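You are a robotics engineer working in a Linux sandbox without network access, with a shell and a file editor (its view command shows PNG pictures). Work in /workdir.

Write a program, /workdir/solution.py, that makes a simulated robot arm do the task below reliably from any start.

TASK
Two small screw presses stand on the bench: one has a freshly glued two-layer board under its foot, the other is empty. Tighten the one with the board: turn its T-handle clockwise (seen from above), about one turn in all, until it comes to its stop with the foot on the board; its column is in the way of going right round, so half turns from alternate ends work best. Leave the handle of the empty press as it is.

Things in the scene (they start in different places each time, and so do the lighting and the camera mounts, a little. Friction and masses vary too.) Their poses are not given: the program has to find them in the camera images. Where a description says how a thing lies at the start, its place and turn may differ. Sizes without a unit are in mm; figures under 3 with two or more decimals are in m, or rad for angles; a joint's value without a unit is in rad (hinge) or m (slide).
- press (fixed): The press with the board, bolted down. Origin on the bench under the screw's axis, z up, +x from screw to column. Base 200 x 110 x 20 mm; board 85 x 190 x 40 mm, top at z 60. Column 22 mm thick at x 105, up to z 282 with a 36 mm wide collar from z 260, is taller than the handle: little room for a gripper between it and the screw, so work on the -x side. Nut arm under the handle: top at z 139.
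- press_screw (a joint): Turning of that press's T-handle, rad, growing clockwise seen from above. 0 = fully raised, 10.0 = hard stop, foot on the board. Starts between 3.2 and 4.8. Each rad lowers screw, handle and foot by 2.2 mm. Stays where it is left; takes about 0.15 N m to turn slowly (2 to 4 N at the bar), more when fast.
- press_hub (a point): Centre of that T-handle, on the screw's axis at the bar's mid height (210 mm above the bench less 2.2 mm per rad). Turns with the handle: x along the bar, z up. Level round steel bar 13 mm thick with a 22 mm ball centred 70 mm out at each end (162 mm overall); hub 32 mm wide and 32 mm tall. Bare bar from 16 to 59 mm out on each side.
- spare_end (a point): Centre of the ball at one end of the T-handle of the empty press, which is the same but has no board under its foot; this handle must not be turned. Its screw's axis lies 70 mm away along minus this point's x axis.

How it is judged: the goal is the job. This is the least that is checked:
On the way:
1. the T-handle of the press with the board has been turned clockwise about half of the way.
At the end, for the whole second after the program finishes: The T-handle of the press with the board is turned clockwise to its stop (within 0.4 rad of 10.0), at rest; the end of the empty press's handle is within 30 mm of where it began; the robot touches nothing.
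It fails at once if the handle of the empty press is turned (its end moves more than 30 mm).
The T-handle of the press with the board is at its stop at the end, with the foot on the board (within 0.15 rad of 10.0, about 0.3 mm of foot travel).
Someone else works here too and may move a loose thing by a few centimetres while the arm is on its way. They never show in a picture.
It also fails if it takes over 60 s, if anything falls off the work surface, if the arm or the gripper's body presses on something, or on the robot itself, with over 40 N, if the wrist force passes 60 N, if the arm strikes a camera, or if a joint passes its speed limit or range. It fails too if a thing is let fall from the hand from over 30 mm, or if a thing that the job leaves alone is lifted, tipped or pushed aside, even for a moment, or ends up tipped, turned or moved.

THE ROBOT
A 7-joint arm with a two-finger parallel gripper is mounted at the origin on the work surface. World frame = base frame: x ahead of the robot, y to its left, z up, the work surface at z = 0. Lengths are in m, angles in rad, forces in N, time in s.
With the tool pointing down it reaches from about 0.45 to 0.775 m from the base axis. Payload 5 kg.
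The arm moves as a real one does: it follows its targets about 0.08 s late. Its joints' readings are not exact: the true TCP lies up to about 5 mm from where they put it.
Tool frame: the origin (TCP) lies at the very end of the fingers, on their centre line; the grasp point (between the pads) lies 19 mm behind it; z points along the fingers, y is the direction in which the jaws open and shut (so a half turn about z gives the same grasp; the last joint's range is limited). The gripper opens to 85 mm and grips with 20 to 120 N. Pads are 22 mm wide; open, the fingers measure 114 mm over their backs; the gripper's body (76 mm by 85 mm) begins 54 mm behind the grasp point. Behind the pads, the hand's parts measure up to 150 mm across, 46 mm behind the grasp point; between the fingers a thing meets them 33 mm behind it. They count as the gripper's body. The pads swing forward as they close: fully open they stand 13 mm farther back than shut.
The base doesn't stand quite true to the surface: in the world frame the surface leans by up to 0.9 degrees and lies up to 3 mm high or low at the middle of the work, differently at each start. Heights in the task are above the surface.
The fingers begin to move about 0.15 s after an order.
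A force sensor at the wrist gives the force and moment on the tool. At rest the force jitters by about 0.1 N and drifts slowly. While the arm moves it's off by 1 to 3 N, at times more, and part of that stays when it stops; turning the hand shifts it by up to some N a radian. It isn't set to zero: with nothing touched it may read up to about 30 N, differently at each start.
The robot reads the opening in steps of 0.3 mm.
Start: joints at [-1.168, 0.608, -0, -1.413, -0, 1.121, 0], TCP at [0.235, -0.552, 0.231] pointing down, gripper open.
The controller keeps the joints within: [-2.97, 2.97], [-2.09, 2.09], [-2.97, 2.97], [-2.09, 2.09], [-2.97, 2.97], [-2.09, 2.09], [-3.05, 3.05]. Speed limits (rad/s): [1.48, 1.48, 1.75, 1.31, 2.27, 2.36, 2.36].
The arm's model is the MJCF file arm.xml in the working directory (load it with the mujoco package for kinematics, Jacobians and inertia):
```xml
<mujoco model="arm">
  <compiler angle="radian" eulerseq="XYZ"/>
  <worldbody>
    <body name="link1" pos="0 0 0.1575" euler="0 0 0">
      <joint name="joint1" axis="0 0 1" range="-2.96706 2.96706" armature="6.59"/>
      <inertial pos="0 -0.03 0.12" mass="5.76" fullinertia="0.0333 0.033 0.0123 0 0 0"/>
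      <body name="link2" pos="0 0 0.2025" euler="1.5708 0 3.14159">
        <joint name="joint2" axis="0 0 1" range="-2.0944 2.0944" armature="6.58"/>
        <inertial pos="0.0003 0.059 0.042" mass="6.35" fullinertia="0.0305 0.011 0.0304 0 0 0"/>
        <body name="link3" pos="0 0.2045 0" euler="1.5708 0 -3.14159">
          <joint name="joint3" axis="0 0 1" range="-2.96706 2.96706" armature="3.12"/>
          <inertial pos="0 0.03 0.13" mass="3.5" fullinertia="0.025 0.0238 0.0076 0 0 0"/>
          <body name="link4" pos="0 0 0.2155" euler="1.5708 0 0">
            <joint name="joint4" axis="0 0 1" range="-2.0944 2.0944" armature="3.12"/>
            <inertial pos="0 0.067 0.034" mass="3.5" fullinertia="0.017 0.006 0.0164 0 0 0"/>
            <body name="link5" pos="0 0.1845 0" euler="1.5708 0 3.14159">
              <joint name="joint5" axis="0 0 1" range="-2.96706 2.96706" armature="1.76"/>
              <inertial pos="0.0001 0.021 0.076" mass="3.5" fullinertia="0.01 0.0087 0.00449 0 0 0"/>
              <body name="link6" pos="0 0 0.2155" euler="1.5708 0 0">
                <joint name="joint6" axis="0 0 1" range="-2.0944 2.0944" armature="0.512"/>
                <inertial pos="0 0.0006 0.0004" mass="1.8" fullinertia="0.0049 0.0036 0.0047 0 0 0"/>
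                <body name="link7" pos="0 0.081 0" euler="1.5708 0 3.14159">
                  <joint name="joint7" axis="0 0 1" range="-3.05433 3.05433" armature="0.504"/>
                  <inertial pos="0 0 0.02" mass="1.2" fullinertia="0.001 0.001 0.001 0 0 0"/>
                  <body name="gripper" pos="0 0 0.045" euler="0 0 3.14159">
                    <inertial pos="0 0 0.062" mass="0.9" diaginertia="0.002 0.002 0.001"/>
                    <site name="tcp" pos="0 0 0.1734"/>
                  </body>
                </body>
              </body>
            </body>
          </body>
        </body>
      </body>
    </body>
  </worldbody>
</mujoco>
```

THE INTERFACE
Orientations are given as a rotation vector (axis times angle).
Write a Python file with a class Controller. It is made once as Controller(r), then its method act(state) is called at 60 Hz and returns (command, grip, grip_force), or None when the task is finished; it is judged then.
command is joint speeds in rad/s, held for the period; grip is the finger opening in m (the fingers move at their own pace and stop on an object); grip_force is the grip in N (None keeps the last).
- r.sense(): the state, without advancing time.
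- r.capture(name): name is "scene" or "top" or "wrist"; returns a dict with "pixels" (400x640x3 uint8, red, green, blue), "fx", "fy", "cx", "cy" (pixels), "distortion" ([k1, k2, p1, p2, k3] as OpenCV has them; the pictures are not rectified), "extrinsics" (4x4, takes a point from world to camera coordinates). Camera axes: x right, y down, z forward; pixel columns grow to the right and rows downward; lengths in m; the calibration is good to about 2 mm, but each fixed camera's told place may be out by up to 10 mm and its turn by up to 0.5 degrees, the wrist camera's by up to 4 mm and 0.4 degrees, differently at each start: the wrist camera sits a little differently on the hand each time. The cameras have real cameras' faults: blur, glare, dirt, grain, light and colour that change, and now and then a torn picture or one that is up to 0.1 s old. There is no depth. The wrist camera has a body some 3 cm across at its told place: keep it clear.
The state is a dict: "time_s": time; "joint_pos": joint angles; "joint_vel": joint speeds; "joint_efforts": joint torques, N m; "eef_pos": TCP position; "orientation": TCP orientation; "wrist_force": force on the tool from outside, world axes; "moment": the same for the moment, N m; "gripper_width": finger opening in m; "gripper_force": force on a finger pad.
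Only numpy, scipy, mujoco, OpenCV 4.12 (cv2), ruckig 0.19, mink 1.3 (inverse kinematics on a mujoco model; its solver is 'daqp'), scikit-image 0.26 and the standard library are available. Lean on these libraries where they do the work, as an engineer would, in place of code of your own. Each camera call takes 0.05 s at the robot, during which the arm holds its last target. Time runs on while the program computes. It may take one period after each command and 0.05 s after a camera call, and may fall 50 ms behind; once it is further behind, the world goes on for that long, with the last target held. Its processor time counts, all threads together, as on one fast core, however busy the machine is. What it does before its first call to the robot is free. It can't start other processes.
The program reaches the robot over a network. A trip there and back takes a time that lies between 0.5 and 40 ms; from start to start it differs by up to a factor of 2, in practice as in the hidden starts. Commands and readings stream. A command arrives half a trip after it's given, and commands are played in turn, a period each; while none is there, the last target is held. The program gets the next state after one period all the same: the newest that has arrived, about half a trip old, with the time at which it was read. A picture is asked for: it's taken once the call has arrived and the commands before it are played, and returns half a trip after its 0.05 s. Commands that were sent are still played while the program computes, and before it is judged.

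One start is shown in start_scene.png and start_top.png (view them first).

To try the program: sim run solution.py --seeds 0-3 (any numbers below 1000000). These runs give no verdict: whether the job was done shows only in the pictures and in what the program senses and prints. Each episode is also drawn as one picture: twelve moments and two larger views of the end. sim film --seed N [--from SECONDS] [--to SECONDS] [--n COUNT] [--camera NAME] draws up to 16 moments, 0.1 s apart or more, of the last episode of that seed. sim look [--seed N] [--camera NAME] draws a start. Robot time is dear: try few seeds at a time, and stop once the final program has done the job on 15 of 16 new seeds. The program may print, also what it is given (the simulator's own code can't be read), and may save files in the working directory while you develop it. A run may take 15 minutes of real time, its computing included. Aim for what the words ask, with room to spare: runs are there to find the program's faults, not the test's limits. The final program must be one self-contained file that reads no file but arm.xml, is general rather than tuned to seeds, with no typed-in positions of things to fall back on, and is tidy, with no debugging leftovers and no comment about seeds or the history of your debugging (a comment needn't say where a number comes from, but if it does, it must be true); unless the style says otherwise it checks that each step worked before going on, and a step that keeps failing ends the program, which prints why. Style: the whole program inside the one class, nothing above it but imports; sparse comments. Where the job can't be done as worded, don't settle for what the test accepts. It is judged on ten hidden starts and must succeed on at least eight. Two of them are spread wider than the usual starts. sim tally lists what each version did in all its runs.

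View /workdir/start_scene.png

View /workdir/start_top.png

```bash
cd /workdir; ls -la; sim --help; sim run --help; sim look --help; sim film --help; nproc; python -V
```

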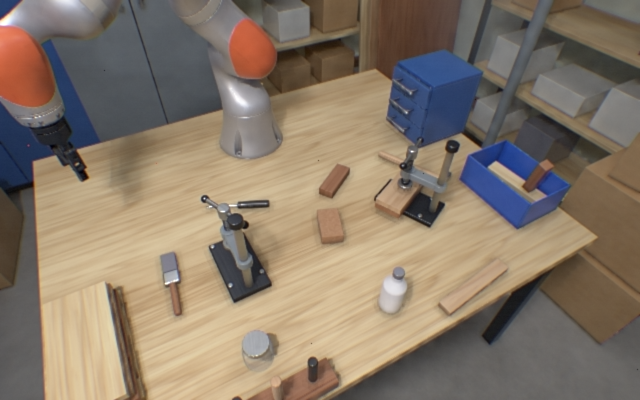

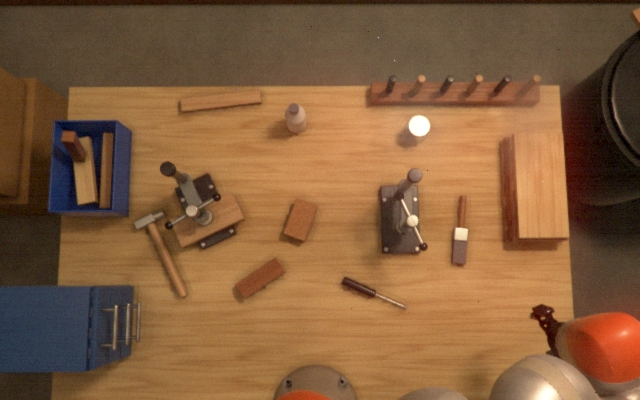

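```text
total 680
drwxr-xr-x  3 agent agent   4096 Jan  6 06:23 .
drwxr-xr-x 23 root  root    4096 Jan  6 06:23 ..
-rw-r--r--  1 agent agent   2247 Jan  1  1970 arm.xml
drwxr-xr-x  2 agent agent   4096 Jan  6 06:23 pics
-rw-r--r--  1 agent agent 298792 Jan  1  1970 start_scene.png
-rw-r--r--  1 agent agent 379416 Jan  1  1970 start_top.png
usage: sim [-h] {run,look,film,tally} ...

positional arguments:
  {run,look,film,tally}

options:
  -h, --help            show this help message and exit
usage: sim run [-h] [--seeds SEEDS] [--film] program

positional arguments:
  program

options:
  -h, --help     show this help message and exit
  --seeds SEEDS
  --film
usage: sim look [-h] [--seed SEED] [--camera CAMERA]

options:
  -h, --help       show this help message and exit
  --seed SEED
  --camera CAMERA
usage: sim film [-h] [--seed SEED] [--from START] [--to STOP] [--n N]
                [--camera CAMERA]

options:
  -h, --help       show this help message and exit
  --seed SEED
  --from START
  --to STOP
  --n N
  --camera CAMERA
4
Python 3.13.15
```

```bash
cd /workdir; for s in 0 1 2 3; do sim look --seed $s; done; sim look --seed 0 --camera wrist; ls pics; sim tally
```

```text
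picture: /workdir/pics/look_1.png
picture: /workdir/pics/look_2.png
picture: /workdir/pics/look_3.png
picture: /workdir/pics/look_4.png
picture: /workdir/pics/look_5.png
look_1.png
look_2.png
look_3.png
look_4.png
look_5.png
no runs yet
```

View /workdir/pics/look_1.png

View /workdir/pics/look_2.png

View /workdir/pics/look_5.png

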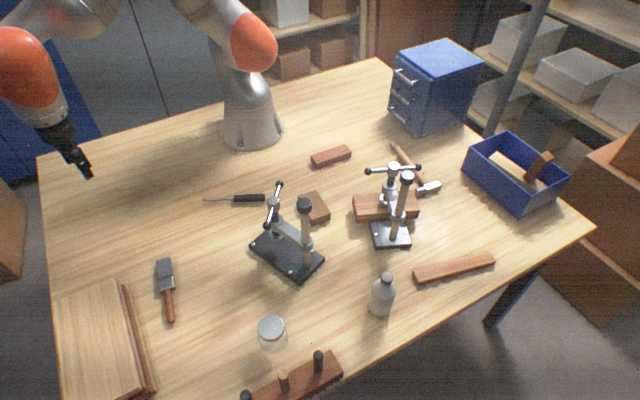

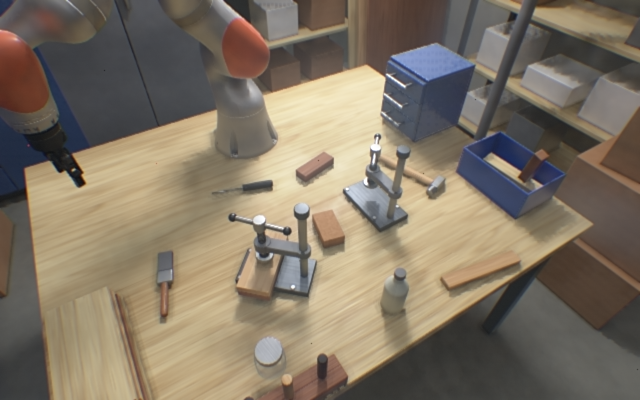

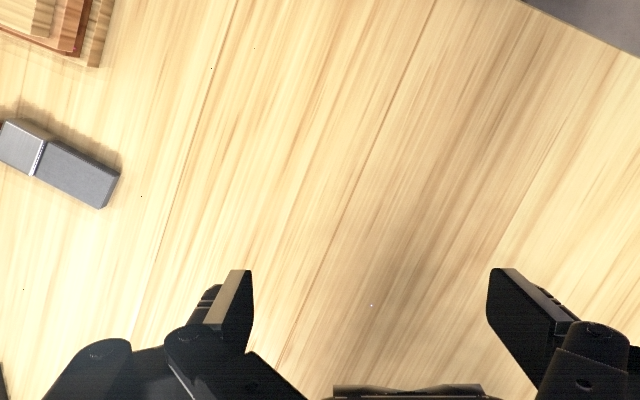

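```bash
cd /workdir; mkdir -p dev data; cat > dev/cap.py <<'E'
import pickle, time, numpy as np
class Controller:
    def __init__(self, r):
        d={'state':r.sense()}
        for n in ['top','scene','wrist']:
            d[n]=[r.capture(n) for _ in range(3)]
        pickle.dump(d,open('data/cap_%d.pkl'%(time.time()*1000),'wb'))
        np.set_printoptions(precision=4,suppress=True)
        for n in ['top','scene','wrist']:
            c=d[n][0]; E=np.array(c['extrinsics']); print(n,{k:v for k,v in c.items() if k not in('pixels','extrinsics')}); print(np.linalg.inv(E)[:3])
        print(d['state'])
    def act(self,s): return None
E
time sim run dev/cap.py --seeds 0-1; ls data pics
```

```text
seed 0: ran (1.81 s)
  peaks (forces smoothed over 0.04 s; joint_speed as a share of its limit): {'wrist_N': 0.03, 'joint_speed': 0.0}
  printed:
    top {'fx': 507.00000000000006, 'fy': 507.00000000000006, 'cx': 324.61111111111114, 'cy': 216.16666666666666, 'distortion': array([-0.0055,  0.    ,  0.    ,  0.    ,  0.    ])}
    [[-0.0102 -0.9911  0.1328  0.3747]
     [-0.9999  0.0111  0.0059 -0.0342]
     [-0.0073 -0.1327 -0.9911  1.4771]]
    scene {'fx': 390.11, 'fy': 389.63, 'cx': 318.37, 'cy': 201.48, 'distortion': array([-0.0535,  0.0622,  0.    ,  0.0009, -0.0204])}
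    [[ 0.4905  0.6477 -0.583   1.1701]
     [ 0.8714 -0.3556  0.3381 -0.3774]
     [ 0.0116 -0.6739 -0.7388  0.944 ]]
    wrist {'fx': 391.94, 'fy': 391.44, 'cx': 323.34, 'cy': 202.84, 'distortion': array([-0.053 ,  0.0597, -0.    ,  0.0013, -0.0202])}
    [[-0.9197 -0.379  -0.1026  0.2758]
     [-0.3927  0.8878  0.2401 -0.606 ]
     [ 0.0001  0.2611 -0.9653  0.3729]]
    {'time_s': 0.0, 'joint_pos': array([-1.168 ,  0.6078,  0.    , -1.4132,  0.    ,  1.1206,  0.    ]), 'joint_vel': array([-0.0018, -0.0006, -0.0015,  0.0004,  0.0009,  0.0029,  0.0004]), 'joint_efforts': array([ -0.1662, -58.0136,  -0.6355,  23.9211,  -0.6609,   0.0009,
             0.006 ]), 'eef_pos': array([ 0.2352, -0.552 ,  0.2313]), 'orientation': array([-2.6209,  1.7322,  0.    ]), 'wrist_force': array([  6.9571,  13.5026, -22.6251]), 'moment': array([ 0.4314, -0.0278,  0.1139]), 'gripper_force': 0.0, 'gripper_width': 0.085347}
seed 1: ran (1.79 s)
  peaks (forces smoothed over 0.04 s; joint_speed as a share of its limit): {'wrist_N': 0.03, 'joint_speed': 0.0}
  printed:
    top {'fx': 507.00000000000006, 'fy': 507.00000000000006, 'cx': 324.61111111111114, 'cy': 216.16666666666666, 'distortion': array([-0.0055,  0.    ,  0.    ,  0.    ,  0.    ])}
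    [[-0.0199 -0.9915  0.1286  0.3704]
     [-0.9998  0.0205  0.0032 -0.0085]
     [-0.0058 -0.1285 -0.9917  1.4946]]
    scene {'fx': 390.11, 'fy': 389.63, 'cx': 318.37, 'cy': 201.48, 'distortion': array([-0.0535,  0.0622,  0.    ,  0.0009, -0.0204])}
    [[ 0.515   0.6132 -0.5989  1.1855]
     [ 0.8572 -0.3668  0.3615 -0.3891]
     [ 0.002  -0.6996 -0.7146  0.8946]]
    wrist {'fx': 391.94, 'fy': 391.44, 'cx': 323.34, 'cy': 202.84, 'distortion': array([-0.053 ,  0.0597, -0.    ,  0.0013, -0.0202])}
    [[-0.9197 -0.379  -0.1026  0.2758]
     [-0.3927  0.8878  0.2401 -0.606 ]
     [ 0.0001  0.2611 -0.9653  0.3729]]
    {'time_s': 0.0, 'joint_pos': array([-1.168 ,  0.6078,  0.    , -1.4132,  0.    ,  1.1206, -0.    ]), 'joint_vel': array([-0.0016,  0.0002,  0.0018,  0.0019,  0.001 ,  0.0014,  0.0007]), 'joint_efforts': array([  0.6963, -58.1315,  -0.2242,  23.875 ,  -0.6167,   0.0135,
             0.0059]), 'eef_pos': array([ 0.2352, -0.552 ,  0.2313]), 'orientation': array([-2.6209,  1.7322,  0.    ]), 'wrist_force': array([  2.0469, -12.779 ,  -5.8317]), 'moment': array([ 0.034 , -0.0111,  0.017 ]), 'gripper_force': 0.0, 'gripper_width': 0.085347}
2 run
data:
cap_1799216669987.pkl
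cap_1799216670202.pkl

pics:
look_1.png
look_2.png
look_3.png
look_4.png
look_5.png

real	0m8.334s
user	0m0.031s
sys	0m0.008s
```

```bash
cd /workdir; for s in 0 1 2 3 4 5 6 7 8 9 10 11; do sim look --seed $s --camera top; done; cat > dev/m.py <<'E'
import cv2,numpy as np
ims=[cv2.imread(f'pics/look_{i}.png')[60:340,100:540] for i in range(6,18)]
cv2.imwrite('pics/m.png',np.vstack([np.hstack(ims[i:i+3]) for i in range(0,12,3)]))
import pickle,glob
for k,f in enumerate(sorted(glob.glob('data/cap*'))):
    d=pickle.load(open(f,'rb'))
    a=cv2.resize(d['top'][0]['pixels'][120:300,150:480,::-1],None,fx=4,fy=4,interpolation=cv2.INTER_CUBIC)
    b=cv2.resize(d['scene'][0]['pixels'][120:320,180:510,::-1],None,fx=4,fy=4,interpolation=cv2.INTER_CUBIC)
    cv2.imwrite(f'pics/z{k}.png',np.vstack([a,b]))
E
python dev/m.py
```

View /workdir/pics/m.png

View /workdir/pics/z1.png

```text
picture: /workdir/pics/look_6.png
picture: /workdir/pics/look_7.png
picture: /workdir/pics/look_8.png
picture: /workdir/pics/look_9.png
picture: /workdir/pics/look_10.png
picture: /workdir/pics/look_11.png
picture: /workdir/pics/look_12.png
picture: /workdir/pics/look_13.png
picture: /workdir/pics/look_14.png
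picture: /workdir/pics/look_15.png
picture: /workdir/pics/look_16.png
picture: /workdir/pics/look_17.png
```

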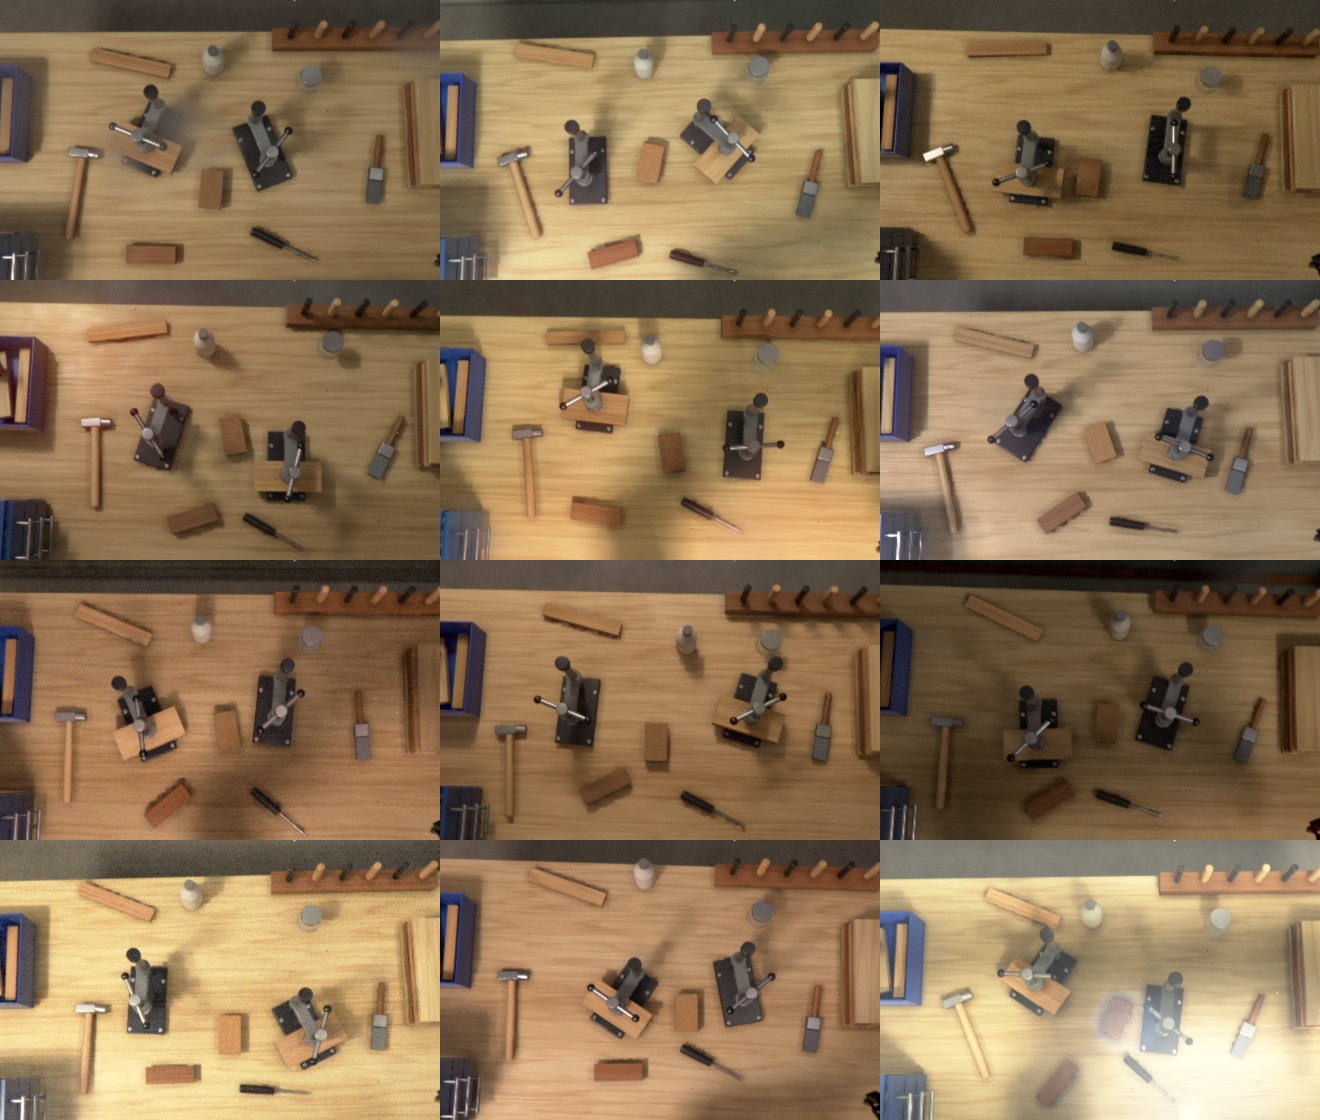

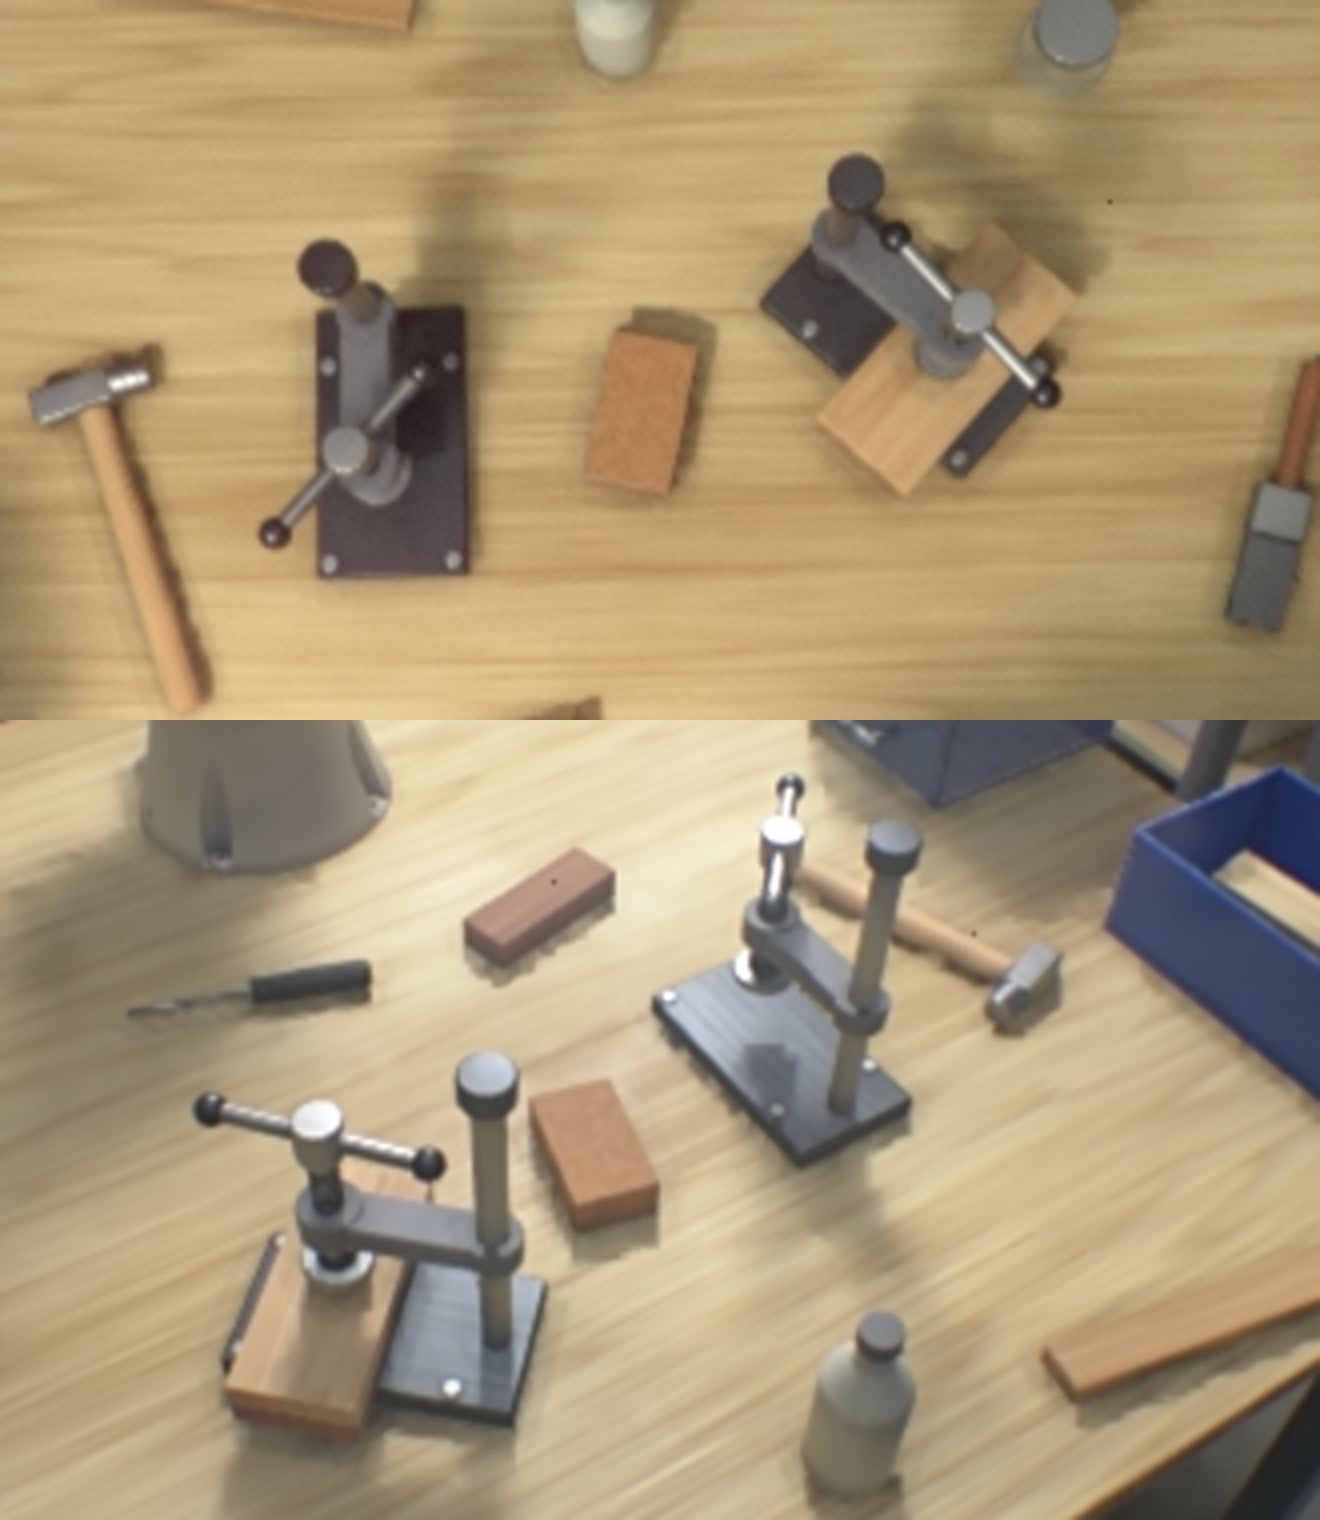

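```bash
cd /workdir; for s in 0 1 2 3 4 5 6 7 8 9 10 11; do sim look --seed $s --camera scene >/dev/null; done; ls pics
cat > dev/rect.py <<'E'
import cv2,numpy as np,pickle,glob
def proj(c,P):
    E=np.array(c['extrinsics']);K=np.array([[c['fx'],0,c['cx']],[0,c['fy'],c['cy']],[0,0,1]])
    return cv2.projectPoints(P.reshape(-1,3),cv2.Rodrigues(E[:3,:3])[0],E[:3,3],K,np.array(c['distortion']))[0].reshape(P.shape[:-1]+(2,))
d=pickle.load(open(sorted(glob.glob('data/cap*'))[1],'rb'))
c=d['top'][0];out=[]
for z in (0.02,0.2,0.282):
    X,Y=np.meshgrid(np.arange(.8,.45,-.001),np.arange(.35,-.45,-.001),indexing='ij')
    uv=proj(c,np.dstack([X,Y,X*0+z])).astype('f4')
    out.append(cv2.remap(c['pixels'][...,::-1],uv,None,cv2.INTER_CUBIC))
cv2.imwrite('pics/r.png',np.vstack(out))
E
python dev/rect.py
```

View /workdir/pics/r.png

```text
look_1.png
look_10.png
look_11.png
look_12.png
look_13.png
look_14.png
look_15.png
look_16.png
look_17.png
look_18.png
look_19.png
look_2.png
look_20.png
look_21.png
look_22.png
look_23.png
look_24.png
look_25.png
look_26.png
look_27.png
look_28.png
look_29.png
look_3.png
look_4.png
look_5.png
look_6.png
look_7.png
look_8.png
look_9.png
m.png
z0.png
z1.png
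```

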